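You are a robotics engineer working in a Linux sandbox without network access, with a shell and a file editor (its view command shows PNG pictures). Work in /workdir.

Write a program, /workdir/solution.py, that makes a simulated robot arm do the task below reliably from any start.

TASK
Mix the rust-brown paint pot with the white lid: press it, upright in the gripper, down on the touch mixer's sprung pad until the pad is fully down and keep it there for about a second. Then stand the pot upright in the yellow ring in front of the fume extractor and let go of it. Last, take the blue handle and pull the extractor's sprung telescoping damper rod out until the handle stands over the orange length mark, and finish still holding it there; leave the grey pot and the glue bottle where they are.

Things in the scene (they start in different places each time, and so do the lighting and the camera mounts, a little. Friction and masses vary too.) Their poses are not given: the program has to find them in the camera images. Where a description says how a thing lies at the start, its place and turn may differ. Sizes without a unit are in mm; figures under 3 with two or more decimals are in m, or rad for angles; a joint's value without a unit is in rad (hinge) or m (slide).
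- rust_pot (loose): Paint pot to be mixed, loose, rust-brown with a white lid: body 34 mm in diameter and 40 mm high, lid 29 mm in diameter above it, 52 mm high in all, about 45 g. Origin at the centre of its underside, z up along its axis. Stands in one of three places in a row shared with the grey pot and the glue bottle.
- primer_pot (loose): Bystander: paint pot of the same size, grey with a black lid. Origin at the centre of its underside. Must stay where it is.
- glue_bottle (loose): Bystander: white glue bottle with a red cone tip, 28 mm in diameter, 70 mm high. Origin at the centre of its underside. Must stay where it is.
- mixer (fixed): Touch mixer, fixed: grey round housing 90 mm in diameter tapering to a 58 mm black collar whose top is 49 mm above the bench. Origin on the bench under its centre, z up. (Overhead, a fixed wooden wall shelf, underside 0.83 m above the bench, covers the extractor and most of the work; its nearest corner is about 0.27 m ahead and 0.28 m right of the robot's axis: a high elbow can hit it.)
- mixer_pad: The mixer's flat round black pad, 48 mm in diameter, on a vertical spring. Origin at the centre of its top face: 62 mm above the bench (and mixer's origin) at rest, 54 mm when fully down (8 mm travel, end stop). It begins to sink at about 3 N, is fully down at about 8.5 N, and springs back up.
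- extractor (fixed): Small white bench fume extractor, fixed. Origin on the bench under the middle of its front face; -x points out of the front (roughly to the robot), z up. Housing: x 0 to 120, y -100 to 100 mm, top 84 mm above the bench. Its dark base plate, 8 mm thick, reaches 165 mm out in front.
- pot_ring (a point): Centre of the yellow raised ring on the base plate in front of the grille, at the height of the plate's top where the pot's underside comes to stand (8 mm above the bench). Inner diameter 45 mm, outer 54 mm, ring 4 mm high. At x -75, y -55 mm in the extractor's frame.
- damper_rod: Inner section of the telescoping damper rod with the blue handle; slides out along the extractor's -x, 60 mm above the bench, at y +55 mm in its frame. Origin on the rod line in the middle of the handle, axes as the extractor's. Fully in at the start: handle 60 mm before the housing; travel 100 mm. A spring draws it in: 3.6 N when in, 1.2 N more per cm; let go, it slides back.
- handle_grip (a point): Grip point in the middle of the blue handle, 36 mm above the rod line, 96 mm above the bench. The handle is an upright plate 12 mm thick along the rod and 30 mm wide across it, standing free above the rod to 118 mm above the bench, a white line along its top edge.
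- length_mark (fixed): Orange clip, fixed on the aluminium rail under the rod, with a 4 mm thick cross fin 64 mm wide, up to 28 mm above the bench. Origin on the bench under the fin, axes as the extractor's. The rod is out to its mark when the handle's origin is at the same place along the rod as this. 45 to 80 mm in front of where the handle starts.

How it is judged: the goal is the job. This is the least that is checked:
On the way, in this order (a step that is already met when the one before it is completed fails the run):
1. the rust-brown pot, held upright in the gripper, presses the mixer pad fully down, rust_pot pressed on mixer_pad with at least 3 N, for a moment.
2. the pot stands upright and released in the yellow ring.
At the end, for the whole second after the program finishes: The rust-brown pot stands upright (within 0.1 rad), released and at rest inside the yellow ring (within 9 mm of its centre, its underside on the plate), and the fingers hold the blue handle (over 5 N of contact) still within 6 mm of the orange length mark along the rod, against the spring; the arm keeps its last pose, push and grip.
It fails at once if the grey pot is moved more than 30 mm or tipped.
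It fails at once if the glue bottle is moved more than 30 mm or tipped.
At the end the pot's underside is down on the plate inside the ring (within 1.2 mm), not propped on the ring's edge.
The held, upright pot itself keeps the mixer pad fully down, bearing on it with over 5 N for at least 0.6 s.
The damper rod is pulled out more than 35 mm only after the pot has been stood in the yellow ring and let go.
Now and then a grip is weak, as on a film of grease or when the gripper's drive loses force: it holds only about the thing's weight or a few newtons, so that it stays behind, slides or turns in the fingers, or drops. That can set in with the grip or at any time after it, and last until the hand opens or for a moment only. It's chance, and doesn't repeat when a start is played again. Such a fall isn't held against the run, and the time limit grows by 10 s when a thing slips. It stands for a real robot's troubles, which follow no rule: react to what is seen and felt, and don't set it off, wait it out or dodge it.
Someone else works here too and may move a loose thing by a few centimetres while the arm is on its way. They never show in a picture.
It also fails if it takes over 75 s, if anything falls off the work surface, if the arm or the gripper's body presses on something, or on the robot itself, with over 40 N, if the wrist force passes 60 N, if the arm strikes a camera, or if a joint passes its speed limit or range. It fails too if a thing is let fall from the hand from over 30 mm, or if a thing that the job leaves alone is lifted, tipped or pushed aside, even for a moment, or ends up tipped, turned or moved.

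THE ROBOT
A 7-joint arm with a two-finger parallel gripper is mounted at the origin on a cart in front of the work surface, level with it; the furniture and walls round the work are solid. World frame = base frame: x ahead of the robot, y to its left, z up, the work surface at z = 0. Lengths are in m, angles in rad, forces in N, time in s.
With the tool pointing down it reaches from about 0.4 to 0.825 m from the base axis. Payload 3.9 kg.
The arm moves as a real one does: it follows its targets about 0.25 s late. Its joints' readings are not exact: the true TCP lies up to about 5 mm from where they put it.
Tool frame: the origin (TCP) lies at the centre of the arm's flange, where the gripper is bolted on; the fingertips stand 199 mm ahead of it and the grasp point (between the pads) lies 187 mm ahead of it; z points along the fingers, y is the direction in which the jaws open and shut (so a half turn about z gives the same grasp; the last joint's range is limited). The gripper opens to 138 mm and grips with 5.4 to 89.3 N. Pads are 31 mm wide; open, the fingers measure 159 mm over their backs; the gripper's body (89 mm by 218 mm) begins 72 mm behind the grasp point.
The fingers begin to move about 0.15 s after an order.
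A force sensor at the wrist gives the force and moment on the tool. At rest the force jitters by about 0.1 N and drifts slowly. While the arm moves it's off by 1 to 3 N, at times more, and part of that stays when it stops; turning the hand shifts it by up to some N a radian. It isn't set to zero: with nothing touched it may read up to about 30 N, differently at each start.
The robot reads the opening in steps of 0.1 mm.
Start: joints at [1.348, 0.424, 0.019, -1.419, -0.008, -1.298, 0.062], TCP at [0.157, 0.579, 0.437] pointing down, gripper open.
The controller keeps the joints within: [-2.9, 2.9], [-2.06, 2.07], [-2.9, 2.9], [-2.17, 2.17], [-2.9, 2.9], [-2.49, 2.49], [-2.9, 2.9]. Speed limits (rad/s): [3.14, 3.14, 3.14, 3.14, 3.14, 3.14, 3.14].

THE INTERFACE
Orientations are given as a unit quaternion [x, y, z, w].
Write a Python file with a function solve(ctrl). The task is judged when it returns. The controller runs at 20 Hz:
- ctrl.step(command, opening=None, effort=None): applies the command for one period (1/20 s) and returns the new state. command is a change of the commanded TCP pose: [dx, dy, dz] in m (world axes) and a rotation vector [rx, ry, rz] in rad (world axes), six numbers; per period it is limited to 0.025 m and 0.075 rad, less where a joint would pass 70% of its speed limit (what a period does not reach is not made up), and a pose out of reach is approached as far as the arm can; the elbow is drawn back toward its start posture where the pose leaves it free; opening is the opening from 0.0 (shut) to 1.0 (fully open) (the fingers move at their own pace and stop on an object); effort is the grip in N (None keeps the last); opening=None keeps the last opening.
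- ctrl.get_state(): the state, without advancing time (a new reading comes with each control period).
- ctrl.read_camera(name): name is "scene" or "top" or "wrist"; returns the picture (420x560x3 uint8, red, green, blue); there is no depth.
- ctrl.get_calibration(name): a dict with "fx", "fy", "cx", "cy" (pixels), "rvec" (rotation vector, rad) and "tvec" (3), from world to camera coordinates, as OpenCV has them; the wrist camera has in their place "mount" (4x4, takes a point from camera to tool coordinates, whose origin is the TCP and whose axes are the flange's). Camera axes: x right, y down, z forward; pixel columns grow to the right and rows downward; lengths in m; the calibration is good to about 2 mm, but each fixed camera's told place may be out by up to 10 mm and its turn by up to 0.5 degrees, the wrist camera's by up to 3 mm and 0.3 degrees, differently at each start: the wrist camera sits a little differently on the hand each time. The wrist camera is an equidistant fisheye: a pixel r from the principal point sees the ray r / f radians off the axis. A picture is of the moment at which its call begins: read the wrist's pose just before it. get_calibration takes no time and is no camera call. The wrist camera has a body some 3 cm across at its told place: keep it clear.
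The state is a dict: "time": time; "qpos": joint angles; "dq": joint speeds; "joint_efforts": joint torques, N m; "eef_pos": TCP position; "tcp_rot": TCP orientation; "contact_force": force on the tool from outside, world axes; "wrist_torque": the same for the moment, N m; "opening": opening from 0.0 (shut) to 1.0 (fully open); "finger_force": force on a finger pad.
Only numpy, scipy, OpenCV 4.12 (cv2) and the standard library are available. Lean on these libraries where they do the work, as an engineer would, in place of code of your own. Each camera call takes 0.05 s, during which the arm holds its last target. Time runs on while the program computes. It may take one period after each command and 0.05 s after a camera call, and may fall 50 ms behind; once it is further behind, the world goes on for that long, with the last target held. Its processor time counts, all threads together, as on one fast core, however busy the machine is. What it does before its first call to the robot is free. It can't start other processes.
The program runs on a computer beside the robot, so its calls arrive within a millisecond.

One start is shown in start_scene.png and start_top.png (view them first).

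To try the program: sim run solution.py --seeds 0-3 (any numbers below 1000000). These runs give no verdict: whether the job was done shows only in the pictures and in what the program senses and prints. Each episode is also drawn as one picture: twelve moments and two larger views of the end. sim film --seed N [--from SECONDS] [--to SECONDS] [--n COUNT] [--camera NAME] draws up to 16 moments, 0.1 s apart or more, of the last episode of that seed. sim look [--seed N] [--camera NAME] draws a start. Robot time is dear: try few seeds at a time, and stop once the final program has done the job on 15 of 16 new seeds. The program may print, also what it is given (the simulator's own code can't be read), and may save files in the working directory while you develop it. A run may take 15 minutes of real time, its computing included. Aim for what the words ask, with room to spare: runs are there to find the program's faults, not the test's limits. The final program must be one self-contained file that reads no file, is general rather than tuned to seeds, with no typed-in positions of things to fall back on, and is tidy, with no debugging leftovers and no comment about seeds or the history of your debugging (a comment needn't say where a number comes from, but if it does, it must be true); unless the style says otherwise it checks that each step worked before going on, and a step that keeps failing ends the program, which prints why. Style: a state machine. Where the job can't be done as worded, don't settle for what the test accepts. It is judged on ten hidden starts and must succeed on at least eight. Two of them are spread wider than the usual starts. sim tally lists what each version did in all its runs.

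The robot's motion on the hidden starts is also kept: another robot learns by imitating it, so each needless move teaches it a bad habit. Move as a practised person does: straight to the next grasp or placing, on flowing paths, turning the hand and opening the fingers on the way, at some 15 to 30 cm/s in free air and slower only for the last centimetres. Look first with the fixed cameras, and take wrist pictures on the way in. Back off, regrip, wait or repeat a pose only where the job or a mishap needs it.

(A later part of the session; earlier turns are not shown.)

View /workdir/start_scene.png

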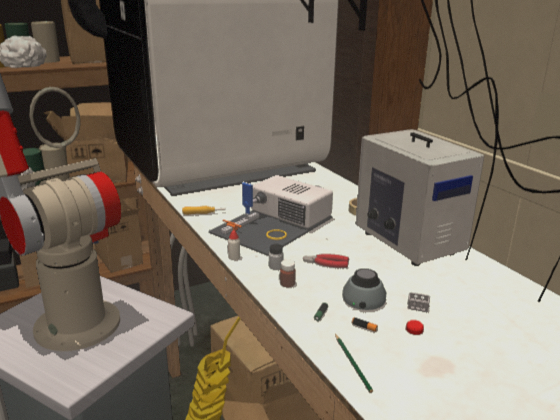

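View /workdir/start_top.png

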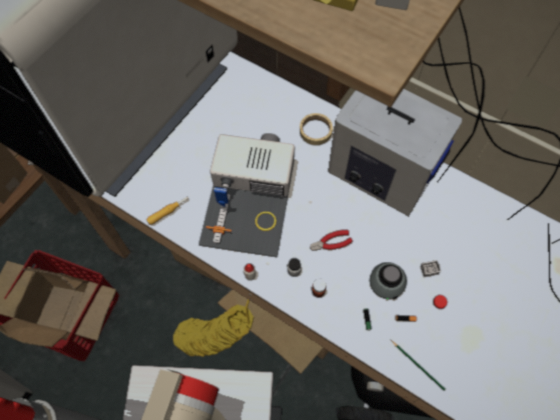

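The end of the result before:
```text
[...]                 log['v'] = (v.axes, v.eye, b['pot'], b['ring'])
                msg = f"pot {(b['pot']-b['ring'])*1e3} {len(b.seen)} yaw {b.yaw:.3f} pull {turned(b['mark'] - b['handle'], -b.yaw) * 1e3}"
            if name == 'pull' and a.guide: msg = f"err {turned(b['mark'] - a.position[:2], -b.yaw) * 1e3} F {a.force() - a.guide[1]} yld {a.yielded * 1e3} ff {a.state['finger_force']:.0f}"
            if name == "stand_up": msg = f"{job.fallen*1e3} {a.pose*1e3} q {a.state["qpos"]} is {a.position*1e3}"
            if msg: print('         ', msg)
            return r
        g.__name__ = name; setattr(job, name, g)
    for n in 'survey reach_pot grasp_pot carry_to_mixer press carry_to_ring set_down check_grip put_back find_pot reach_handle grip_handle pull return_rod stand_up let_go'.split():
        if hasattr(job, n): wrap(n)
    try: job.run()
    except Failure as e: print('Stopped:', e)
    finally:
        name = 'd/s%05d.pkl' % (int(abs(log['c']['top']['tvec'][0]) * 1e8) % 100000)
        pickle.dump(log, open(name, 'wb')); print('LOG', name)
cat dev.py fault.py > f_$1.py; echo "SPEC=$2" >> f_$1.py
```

```bash
cd /workdir && sed -n 318,790p solution.py
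```

```bash
cd /workdir && ls pics | tail -40; cat t6.py; cat fault.py
```

```text
GRASP_AHEAD = np.array([0.0, 0.0, 0.187])
FULL_OPENING = 0.138
WRIST_BEHIND, NEAREST_WRIST = 0.33, 0.425  # wrist from the grasp point; its least distance from the base
METRIC = np.array([1, 1, 1, 0.2, 0.3])     # weighs turning against travelling
FAST, SLOW, TOUCH = 0.28, 0.04, 0.02       # m/s
ACCELERATION = 0.6
LEAN = 0.23                                # keeps hand and camera off what stands behind the mixer
RIGHTING = 1.4                             # turn after which a fallen pot settles upright when let go
POT_GRASP = 0.028                          # grasp point above the pot's underside
POT_OPENING, POT_GRIP = 0.058, 40.0
CARRY = 0.120                              # grasp height at which the pot clears everything
HANDLE_GRASP, HANDLE_OPENING, HANDLE_GRIP = 0.099, 0.050, 30.0
PRESS_FORCE, PAD_DOWN_FORCE = 15.0, 10.5
GIVE, CREEP = 0.00018, 0.0003              # yielding to a force: m per N, and m/s per N
FURNITURE_TOP = 0.28                       # what stands at the back is taken to be this high
ATTEMPTS = 6


class Failure(Exception):
    """The job cannot go on."""


def hand_rotation(heading, lean):
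    return Rotation.from_euler("ZYX", [heading, -lean, np.pi])


def capped(vector, limit):
    return vector * min(1.0, limit / (np.linalg.norm(vector) + 1e-12))


def flowing(corners, cuts):
    """Closely spaced poses along a line of corners, each inner one rounded by up to its cut."""
    corners = np.array(corners, float) * METRIC
    t = np.linspace(0, 1, 25)[:, None]
    pieces = [corners[:1]]
    for before, corner, after, cut in zip(corners, corners[1:], corners[2:], cuts):
        a = corner + capped(before - corner, min(cut, np.linalg.norm(pieces[-1][-1] - corner)))
        b = corner + capped((after - corner) * (1 if np.allclose(after, corners[-1]) else 0.5), cut)
        pieces.append((1 - t) ** 2 * a + 2 * t * (1 - t) * corner + t ** 2 * b)
    line = np.vstack(pieces + [corners[-1:]])
    along = np.r_[0, np.cumsum(np.linalg.norm(np.diff(line, axis=0), axis=1) + 1e-9)]
    even = np.linspace(0, along[-1], int(along[-1] / 0.003) + 3)
    return np.column_stack([np.interp(even, along, column) for column in line.T]) / METRIC, even


class Arm:
    """Commands poses of the grasp point and keeps the latest readings."""

    def __init__(self, ctrl):
        self.ctrl = ctrl
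        self.state = ctrl.get_state()
        self.wrist_cal = ctrl.get_calibration("wrist")
        self.mount = np.array(self.wrist_cal["mount"], float)
        self.pose = np.r_[START_TCP - GRASP_AHEAD, bearing(self.axes()[:2, 0]), 0.0]
        self.tcp, self.rotation = START_TCP.copy(), hand_rotation(*self.pose[3:])
        self.jaws, self.grip = FULL_OPENING, POT_GRIP
        self.forces = deque([self.state["contact_force"]], maxlen=6)
        self.sent = deque([self.pose[:2]] * 4, maxlen=4)
        self.expected = self.pose[:2].copy()
        self.stray = np.zeros(2)           # how far the hand runs off its commands, sideways
        self.stepped = self.state["time"]
        self.velocity = np.zeros(3)
        self.touching = False
        self.guide = None                  # a direction to keep to, and the force read with no load
        self.yielded = np.zeros(3)

    @property
    def time(self):
        return self.ctrl.get_state()["time"]

    @property
    def position(self):
        return self.state["eef_pos"] + self.axes() @ GRASP_AHEAD

    @property
    def heading(self):
        return self.pose[3] + bearing(turned(self.axes()[:2, 0], -self.pose[3]))

    @property
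    def gap(self):
        return self.state["opening"] * FULL_OPENING

    def axes(self):
        return Rotation.from_quat(self.state["tcp_rot"]).as_matrix()

    def force(self, count=1):
        return np.mean(list(self.forces)[-count:], axis=0)

    def step(self, pose=None):
        if pose is not None:
            self.pose = np.array(pose, float)
        rotation = hand_rotation(*self.pose[3:])
        target = self.pose[:3] + self.yielded - np.r_[self.stray, 0]
        move = capped(target - rotation.apply(GRASP_AHEAD) - self.tcp, 0.0245)
        turn = capped((rotation * self.rotation.inv()).as_rotvec(), 0.073)
        self.tcp, self.rotation = self.tcp + move, Rotation.from_rotvec(turn) * self.rotation
        before, then = self.position, self.state["time"]
        self.state = self.ctrl.step(np.r_[move, turn], self.jaws / FULL_OPENING, self.grip)
        self.velocity = (self.position - before) / max(self.state["time"] - then, PERIOD)
        self.forces.append(self.state["contact_force"])
        self.follow_lag()
        if self.guide is not None:
            self.yield_to_guide()
        elif not self.touching:
            self.stray = capped(0.92 * self.stray + 0.08 * (self.position[:2] - self.expected), 0.03)

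    def follow_lag(self):
        """Where the commands should have brought the hand by now: a delay, then a smooth approach."""
        periods = max(round((self.state["time"] - self.stepped) / PERIOD), 1)
        self.stepped = self.state["time"]
        for command in [self.sent[-1]] * (periods - 1) + [(self.tcp + self.rotation.apply(GRASP_AHEAD))[:2]]:
            self.sent.append(command)
            self.expected += 0.38 * (self.sent[0] - self.expected)

    def yield_to_guide(self):
        """Give way to forces across the guide, so that the arm does not fight the rod's bearing."""
        along, idle = self.guide
        give = GIVE * (self.forces[-1] - self.forces[-2]) + CREEP * PERIOD * (self.forces[-1] - idle)
        self.yielded = capped(self.yielded + give - along * (give @ along), 0.01)

    def leave_guide(self):
        self.pose[:3] += self.yielded
        self.guide, self.yielded = None, np.zeros(3)

    def rise(self, height):
        self.step(self.pose + [0, 0, height, 0, 0])

    def feel_down(self, force, floor):
        """Lower the hand until it bears with a force or is down at a height. Gives the idle force."""
        idle, push = self.force(4)[2], 0.0
        while push < force and self.position[2] > floor and self.pose[2] > floor - 0.012:
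            self.touching = self.touching or push > 2.5
            self.rise(-PERIOD * (TOUCH if push < 6.0 else TOUCH / 2))
            push = self.force()[2] - idle
        self.touching = True
        self.pose[2] += 0.0032             # about as far as the command has run ahead of the hand
        return idle

    def wait(self, done, timeout):
        end = self.time + timeout
        while not done() and self.time < end:
            self.step()
        return done()

    def pause(self, seconds):
        self.wait(lambda: False, seconds)

    def settle(self, tolerance):
        return self.wait(lambda: np.linalg.norm(self.position - self.pose[:3]) < tolerance, 0.6)

    def glide(self, corners, cuts=(), watch=None, top_speed=FAST, end_speed=0.0, gate=0.0, gate_speed=0.14):
        """Follow a rounded path from the present pose, slowly over its last centimetre.

        watch(due) is called each period; due says that it is time for a picture. It may return a
        new end pose, which the hand takes up before it enters the last `gate` metres, or False
        to stop the move. Gives whether the end was reached.
        """
        path, along = flowing([self.pose, *corners], cuts)
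        bend = np.linalg.norm(np.gradient(np.gradient(path * METRIC, along, axis=0), along, axis=0), axis=1)
        limit = np.minimum(top_speed, np.sqrt(0.9 / (bend + 1e-6)))
        limit = np.where(along > along[-1] - gate, np.minimum(limit, gate_speed), limit)
        limit[along > along[-1] - 0.01] = SLOW
        limit[-1] = end_speed
        gated = np.where(along >= along[-1] - gate, 0.0, limit)
        shift, wanted, drift = np.zeros(5), np.zeros(5), np.zeros(5)
        s, speed, tick, then = 0.0, 0.0, 0, self.time - PERIOD
        self.touching = False
        while s < along[-1] or np.linalg.norm(wanted - shift) > 0.001:
            dt, then = min(self.time - then, 2 * PERIOD), self.time
            pending = np.linalg.norm(wanted - shift)
            aim = capped((wanted - shift) / 0.15, min(0.2, np.sqrt(ACCELERATION * pending)))
            drift += capped(aim - drift, ACCELERATION * dt)
            shift += drift * dt
            limits, least = (gated, 0.0) if pending > 0.005 else (limit, 0.01)
            ahead = along >= s
            room = np.maximum(along[ahead] - s - speed * dt / 2, 0)
            allowed = np.sqrt(limits[ahead] ** 2 + 2 * ACCELERATION * room).min()
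            speed = min(speed + ACCELERATION * dt, max(allowed, least))
            s = min(s + speed * dt, along[-1])
            self.step(np.array([np.interp(s, along, column) for column in path.T]) + shift / METRIC)
            tick += 1
            news = watch(tick % 4 == 0) if watch else None
            if news is False:
                return False
            if news is not None:
                wanted = (news - path[-1]) * METRIC
        return True

    def close(self, grip):
        """Shut the fingers and wait until they have stopped."""
        self.jaws, self.grip = 0.0, grip
        start, gaps = self.gap, deque(maxlen=3)
        for _ in range(30):
            self.step()
            gaps.append(self.gap)
            if len(gaps) == 3 and np.ptp(gaps) < 3e-4 and self.gap < start - 0.001:
                break

    def open(self, width):
        self.jaws = width
        self.wait(lambda: abs(self.gap - width) < 0.008, 1.0)

    def fixed_view(self, name):
        cal = self.ctrl.get_calibration(name)
        axes = Rotation.from_rotvec(cal["rvec"]).as_matrix().T
        return View(self.ctrl.read_camera(name), cal, axes, -axes @ cal["tvec"], False)

    def wrist_view(self):
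        self.state = self.ctrl.get_state()
        axes = self.axes()
        return View(self.ctrl.read_camera("wrist"), self.wrist_cal, axes @ self.mount[:3, :3],
                    self.state["eef_pos"] + axes @ self.mount[:3, 3], True)


class Bench:
    """Where things are: first from the top camera, then as the wrist camera sees them."""

    def __init__(self, view):
        self.first, self.seen = {}, {}
        self.find(view, "ring", [0.40, -0.35], [0.85, 0.25])
        self.find(view, "mixer", [0.28, -0.60], [0.70, -0.05])
        ring, mixer = self.first["ring"], self.first["mixer"]
        for name in ("pot", "grey pot", "glue"):
            self.find(view, name, [0.28, mixer[1] - 0.01], [ring[0], ring[1] + 0.20])
        self.yaw = self.find_rod(view, ring)
        self.furniture = self.find_furniture(view)

    def find(self, view, name, lo, hi):
        self.first[name], score = match(view, name, lo, hi, 0.002)
        if score < 0.6:
            raise Failure(f"the {name} is not in the top picture")

    def find_rod(self, view, ring):
        """Turn the extractor about its ring until handle and mark lie on their colours. Gives the turn."""
        face = [(-0.006, y, z) for y in np.linspace(-0.014, 0.014, 7) for z in np.linspace(0.052, 0.116, 9)]
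        fin = [(0, y, 0.026) for y in np.linspace(-0.031, 0.031, 21)]
        yaws, pulls = np.arange(-0.7, 0.7, 0.007), np.arange(0.035, 0.095, 0.001)

        def colour(points, weights):
            placed = [np.c_[ring + turned(points[:, :2] + HANDLE_AT - RING_AT, yaw), points[:, 2]] for yaw in yaws]
            return view.plan(np.array(placed)) @ np.float32(weights)

        blue = colour(np.array(face), [-0.5, -0.5, 1]).mean(axis=1)
        fins = np.array(fin) - pulls[:, None, None] * [1, 0, 0]
        orange = colour(fins.reshape(-1, 3), [1, -0.5, -0.5]).reshape(len(yaws), len(pulls), -1).mean(axis=2)
        if np.ptp(blue) < 8 or np.ptp(orange) < 15:
            raise Failure("the handle or its mark is not in the top picture")
        row, col = np.unravel_index((blue[:, None] / np.ptp(blue) + orange / np.ptp(orange)).argmax(), orange.shape)
        self.first["handle"] = ring + turned(HANDLE_AT - RING_AT, yaws[row])
        self.first["mark"] = self.first["handle"] - pulls[col] * unit(yaws[row])
        return yaws[row]

    def find_furniture(self, view):
        """Points of whatever else is big and darker than the bench at the back of the work."""
        grid = grid_of([0.3, -0.7], [0.95, 0.45], 0.005, 0.02)
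        light, places = view.plan(grid).mean(axis=2), grid[..., :2]
        dark = light < 0.68 * np.percentile(light, 85)
        dark &= np.linalg.norm(places - self["mixer"], axis=2) > 0.055
        dark &= (np.abs(self.on_extractor(places)) > [0.2, 0.135]).any(axis=2)
        big = cv2.morphologyEx(dark.astype(np.uint8), cv2.MORPH_OPEN,
                               cv2.getStructuringElement(cv2.MORPH_ELLIPSE, (9, 9))) > 0
        return cKDTree(places[big & (np.linalg.norm(places, axis=2) > 0.6)])

    def top_error(self):
        """How far the top camera's places are off, judged by the things that stay put."""
        shifts = [place - self.first[name] for name, place in self.seen.items() if name != "pot"]
        return np.median(shifts, axis=0) if shifts else np.zeros(2)

    def __getitem__(self, name):
        return self.seen[name] if name in self.seen else self.first[name] + self.top_error()

    def recheck(self, view, name):
        """Correct a thing that stays put, if the picture shows it well. Gives whether it did."""
        guess = self[name]
        height = {"ring": 0.01, "handle": 0.085}.get(name, 0.025)
        if not view.shows(np.r_[guess, height], 35 if name == "mixer" else 20):
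            return False
        reach = 0.015 if self.seen.keys() - {"pot"} else 0.025
        if name in OUTLINES:
            place = locate(view, *OUTLINES[name], guess, height, 0.03 + reach, self.yaw)
        else:
            place, score = match(view, name, guess - reach, guess + reach, 0.0015)
            place = place if score > 0.7 else None
        if place is None or np.abs(place - guess).max() > reach:
            return False
        self.seen[name] = place
        return True

    def recheck_yaw(self):
        """The extractor's turn, from where the ring lies relative to the handle and the mark."""
        pull = np.linalg.norm(self["mark"] - self["handle"])
        model = np.array([RING_AT, HANDLE_AT, HANDLE_AT - [pull, 0]]) @ [1, 1j]
        found = np.array([self["ring"], self["handle"], self["mark"]]) @ [1, 1j]
        self.yaw = np.angle(np.vdot(model - model.mean(), found - found.mean()))

    def on_extractor(self, place):
        """A place in the extractor's frame."""
        return turned(place - self["ring"], -self.yaw) + RING_AT

    def support(self, place):
        """Height of the surface at a place."""
        if np.linalg.norm(place - self["mixer"]) < 0.024:
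            return PAD_UP
        x, y = self.on_extractor(place)
        return PLATE_TOP if -0.165 < x < 0 and abs(y) < 0.1 else 0.0

    def spot_pot(self, view, reach):
        """Look for the upright pot round its last known place. Gives whether it was found."""
        last = np.r_[self["pot"], self.support(self["pot"]) + 0.03]
        guesses = [view.on_plane(pixel, height + 0.03)[0]
                   for pixel in rust_blobs(view, last, reach)[:2 if reach < 0.1 else 8]
                   for height in {0.0, self.support(view.on_plane(pixel, PAD_UP + 0.03)[0])}]
        for guess in guesses + [last[:2]]:
            base = self.support(guess)
            place = locate(view, RUST, rust_gap, guess, 0.026, 0.032, base=base)
            if place is not None and pot_overlap(view, place, base) > 0.6:
                self.seen["pot"] = place
                return True
        base, reach = self.support(last[:2]), min(reach, 0.045)
        if base == PAD_UP or not view.shows(last, 15):
            return False
        place, score = match(view, "pot", last[:2] - reach, last[:2] + reach, 0.0015, base)   # copes with blur
        if score > 0.75:
            self.seen["pot"] = place
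        return score > 0.75

    def spot_fallen(self, view):
        """The pot on its side (see lying_pot), or None."""
        for pixel in rust_blobs(view, np.r_[self["pot"], POT_RADIUS], 0.3)[:4]:
            guess = view.on_plane(pixel, POT_RADIUS)[0]
            fallen = lying_pot(view, guess, min(self.support(guess), PLATE_TOP))
            if fallen is not None:
                self.seen["pot"] = fallen[:2]
                return fallen
        return None

    def headroom(self, poses):
        """Room round the gripper's body, the camera and the wrist, for each pose.

        Things of known size count as 2 cm further off than furniture, which is only roughly seen.
        """
        side = np.linspace(-0.109, 0.109, 13)
        rim = np.r_[[(x, y, 0.072) for x in (-0.045, 0.045) for y in side],
                    [(0, -0.109, 0.072), (0, 0.109, 0.072), (0.098, -0.021, 0.167), (0, 0, 0.39)],
                    [(x, y, 0.16) for x in (-0.045, 0.045) for y in (-0.109, 0, 0.109)],
                    [(x, y, z) for x in (-0.05, 0.05) for y, z in ((0, 0.25), (-0.08, 0.35), (0.08, 0.35))]]
        x, y, z, heading, lean = poses.T[:, :, None]
        ahead = rim[:, 0] * np.cos(lean) - rim[:, 2] * np.sin(lean)
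        height = z + rim[:, 0] * np.sin(lean) + rim[:, 2] * np.cos(lean)
        points = np.dstack([x + ahead * np.cos(heading) - rim[:, 1] * np.sin(heading),
                            y + ahead * np.sin(heading) + rim[:, 1] * np.cos(heading)])
        housing = (np.abs(self.on_extractor(points) - [0.06, 0]) - [0.06, 0.1]).max(axis=2)
        room = np.minimum(height, np.maximum(housing, height - 0.084))
        for name, (radius, top) in STANDING.items():
            room = np.minimum(room, np.maximum(np.linalg.norm(points - self[name], axis=2) - radius, height - top))
        furniture = self.furniture.query(points - self.top_error(), distance_upper_bound=0.06)[0]
        return np.minimum(np.maximum(furniture, height - FURNITURE_TOP), room + 0.02).min(axis=1)

    def press_heading(self):
        """Facing away from the base, or a little to one side if that leaves more room behind the mixer."""
        turns = np.arange(-0.4, 0.41, 0.05)
        poses = np.array([[*self["mixer"], PAD_DOWN + POT_GRASP, bearing(self["mixer"]) + turn, LEAN] for turn in turns])
        return poses[(np.minimum(self.headroom(poses), 0.05) - 0.005 * np.abs(turns)).argmax(), 3]

    def finger_room(self, place, headings):
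        """Least distance of the open fingers round a place from the things standing near it."""
        room = np.full(len(headings), np.inf)
        middle, half = (POT_OPENING / 2 + 0.011 + POT_RADIUS) / 2, (POT_OPENING / 2 + 0.011 - POT_RADIUS) / 2
        for name, (radius, _) in STANDING.items():
            offset = self[name] - place
            if np.linalg.norm(offset) > radius:
                ahead, aside = np.linalg.norm(offset) * unit(bearing(offset) - headings)
                outside = np.maximum([np.abs(ahead + 0.003) - 0.02, np.abs(np.abs(aside) - middle) - half], 0)
                room = np.minimum(room, np.hypot(*outside) - radius)
        return room

    def grasp_heading(self, place, current, following, inertia):
        """The heading that leaves room for fingers, body and elbow with the least turning."""
        headings = np.r_[bearing(place) + np.arange(-2.5, 2.51, 0.05), current]
        poses = np.array([[*place, self.support(place) + POT_GRASP, heading, LEAN] for heading in headings])
        wrist = np.linalg.norm(place - WRIST_BEHIND * LEAN * unit(headings).T, axis=1)
        shortfall = np.array([0.020 - self.finger_room(place, headings),
                              0.035 - self.headroom(poses),
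                              (NEAREST_WRIST - wrist) / 2])
        cost = (np.maximum(shortfall / 0.007, 0) ** 2).sum(axis=0)
        cost += inertia * np.abs(headings - current) + 0.5 * np.abs(headings - following)
        return headings[cost.argmin()]

    def ease(self, poses):
        """Margin of steeply leaning poses at one place: clear of things, and easy for the arm."""
        heading, lean = poses[:, 3], poses[:, 4]
        fingers = np.c_[np.sin(lean)[:, None] * unit(heading).T, -np.cos(lean)]
        wrist = poses[:, :2] - WRIST_BEHIND * fingers[:, :2]
        reach = np.linalg.norm(wrist, axis=1)
        hinge = np.cross(np.c_[0.5 * wrist / reach[:, None], np.full(len(poses), -0.87)], fingers)
        bend = np.linalg.norm(hinge, axis=1)                  # sine of the angle between forearm and hand
        twist = (hinge[:, :2] * unit(heading + np.pi / 2).T).sum(axis=1) / bend      # cosine of the last joint
        return np.min([self.headroom(poses) - 0.02, self.finger_room(poses[0, :2], heading),
                       reach - NEAREST_WRIST + 0.015, 0.1 * (bend - 0.1), 0.1 * (twist + 0.85)], axis=0)

    def righting_poses(self, fallen, spots):
        """Poses to grip a lying pot in, and to stand it on one of the spots by leaning the other way."""
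        place, lid = fallen[:2] + 0.009 * unit(fallen[2]), fallen[2]
        plans = []
        for tilt in (0.7, 0.55, 0.4, 0.25):
            for side in (1, -1):
                heading = bearing(place) + bearing(-side * unit(lid - bearing(place)))
                take = np.r_[place, self.support(place) + 0.024, heading, side * tilt]
                for spot in spots:
                    stands = np.array([[*spot, 0.032, bearing(spot) + turn, side * (tilt - RIGHTING)]
                                       for turn in np.arange(-2.8, 2.9, 0.2)])
                    margins = np.minimum(np.minimum(self.ease(stands), self.ease(take[None])), 0.025)
                    merit = margins - 0.002 * np.abs(stands[:, 3] - heading)
                    plans.append((merit.max(), margins[merit.argmax()], take, stands[merit.argmax()]))
        _, margin, take, stand = max(plans, key=lambda plan: plan[0])
        if margin < 0.006:
            raise Failure("the pot has fallen over, and there is no room to stand it up")
        return take, stand


class Job:
    """The state machine. Each state is a method that returns the next one."""

    def __init__(self, ctrl):
        self.arm = Arm(ctrl)
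        self.bench = None
        self.mixed = False
        self.gripped = None                # the pot in the fingers (see held_pot) when it was gripped
        self.sightings = deque(maxlen=3)   # and in the latest pictures
        self.sole = POT_GRASP              # hand's height reading less the underside's, as gripped
        self.home = None                   # where the pot was first taken from
        self.taken_from = None
        self.fallen = None
        self.handle_home = None

    def run(self):
        state, visits = self.survey, Counter()
        while state is not None:
            visits[state.__name__] += 1
            if visits[state.__name__] > ATTEMPTS:
                raise Failure(f"{state.__name__} did not work in {ATTEMPTS} tries")
            print(f"{self.arm.time:5.1f} s  {state.__name__}")
            state = state()

    def survey(self):
        self.bench = Bench(self.arm.fixed_view("top"))
        return self.reach_pot

    def reach_pot(self):
        """Bring the open fingers round the pot, following it if it is moved."""
        arm, bench = self.arm, self.bench
        following = bench.yaw - np.pi / 2 if self.mixed else bench.press_heading()
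        away = np.linalg.norm(arm.pose[:2] - bench["pot"])
        heading = bench.grasp_heading(bench["pot"], arm.pose[3], following, 0.15 if away > 0.3 else 1.5)
        goal = np.r_[bench["pot"], bench.support(bench["pot"]) + POT_GRASP, heading, LEAN]
        direct = away < 0.008 and abs(heading - arm.pose[3]) < 0.15
        clear = arm.pose[2] if direct else max(CARRY, goal[2] + 0.06)
        corners, cuts = [np.r_[goal[:2], min(clear + 0.025, max(clear, arm.pose[2])), goal[3:]], goal], [0.05]
        if arm.pose[2] < clear:
            corners, cuts = [np.r_[arm.pose[:2], clear, arm.pose[3:]]] + corners, [0.025, 0.025]
        elif away > 0.3:                   # swing round the robot's base
            swing = (arm.pose + corners[0]) / 2
            swing[:2] = 0.53 * unit((bearing(goal) + bearing(arm.pose)) / 2)
            corners, cuts = [swing] + corners, [0.3] + cuts
        others = ["grey pot", "glue", "ring", "mixer"]
        last_seen = arm.time if away < 0.3 else -np.inf

        def room():
            return bench.finger_room(goal[:2], goal[3:4])[0]

        def watch(due):
            nonlocal last_seen
            distance = np.linalg.norm(arm.position[:2] - goal[:2])
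```

```text
film_18_3.png
film_19_6.png
film_25_0.png
film_25_1.png
film_25_2.png
film_25_3.png
film_25_4.png
film_25_5.png
film_29_4.png
film_29_5.png
film_29_6.png
film_29_7.png
film_37_10.png
film_37_11.png
film_37_12.png
film_37_13.png
film_37_14.png
film_37_15.png
film_37_8.png
film_37_9.png
film_38_9.png
film_39_14.png
film_40_15.png
film_41_4.png
film_42_1.png
film_45_15.png
film_45_16.png
film_45_17.png
film_55_20.png
film_55_21.png
film_55_22.png
film_55_23.png
film_55_24.png
film_55_25.png
film_55_26.png
film_55_27.png
film_55_28.png
film_55_29.png
look_1.png
part_0_16.png
from t5 import *
f,a,b=sys.argv[1],float(sys.argv[2]),float(sys.argv[3])
D=pickle.load(open(f,'rb'));e=[x for x in D['S'] if a<x[0]['time']<b]
for x in e[::int(sys.argv[4]) if len(sys.argv)>4 else 1]:
    s=x[0];print(f"{s['time']:.2f} {x[4][:9]} cmd",x[3][:3]*1e3,'is',gp(s)*1e3,'F',s['contact_force']-e[0][0]['contact_force'],f"gap {s['opening']*138:.1f} ff {s['finger_force']:.1f}")

def FAULT(job, log, c, o, e):
    """Development only: (state, seconds into it, duration, kind)."""
    name, delay, dur, kind = SPEC
    t = job.arm.time
    t0 = next((t for t, n in log['T'] if n == name), None)
    if t0 is None or t < t0 + delay or log.get('over'): return c, o, e
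    if t > t0 + delay + dur or o > 0.2: log['over'] = True; return c, o, e
    if kind == 'drop': return c, 0.27, e
    return c, o, 5.4
```

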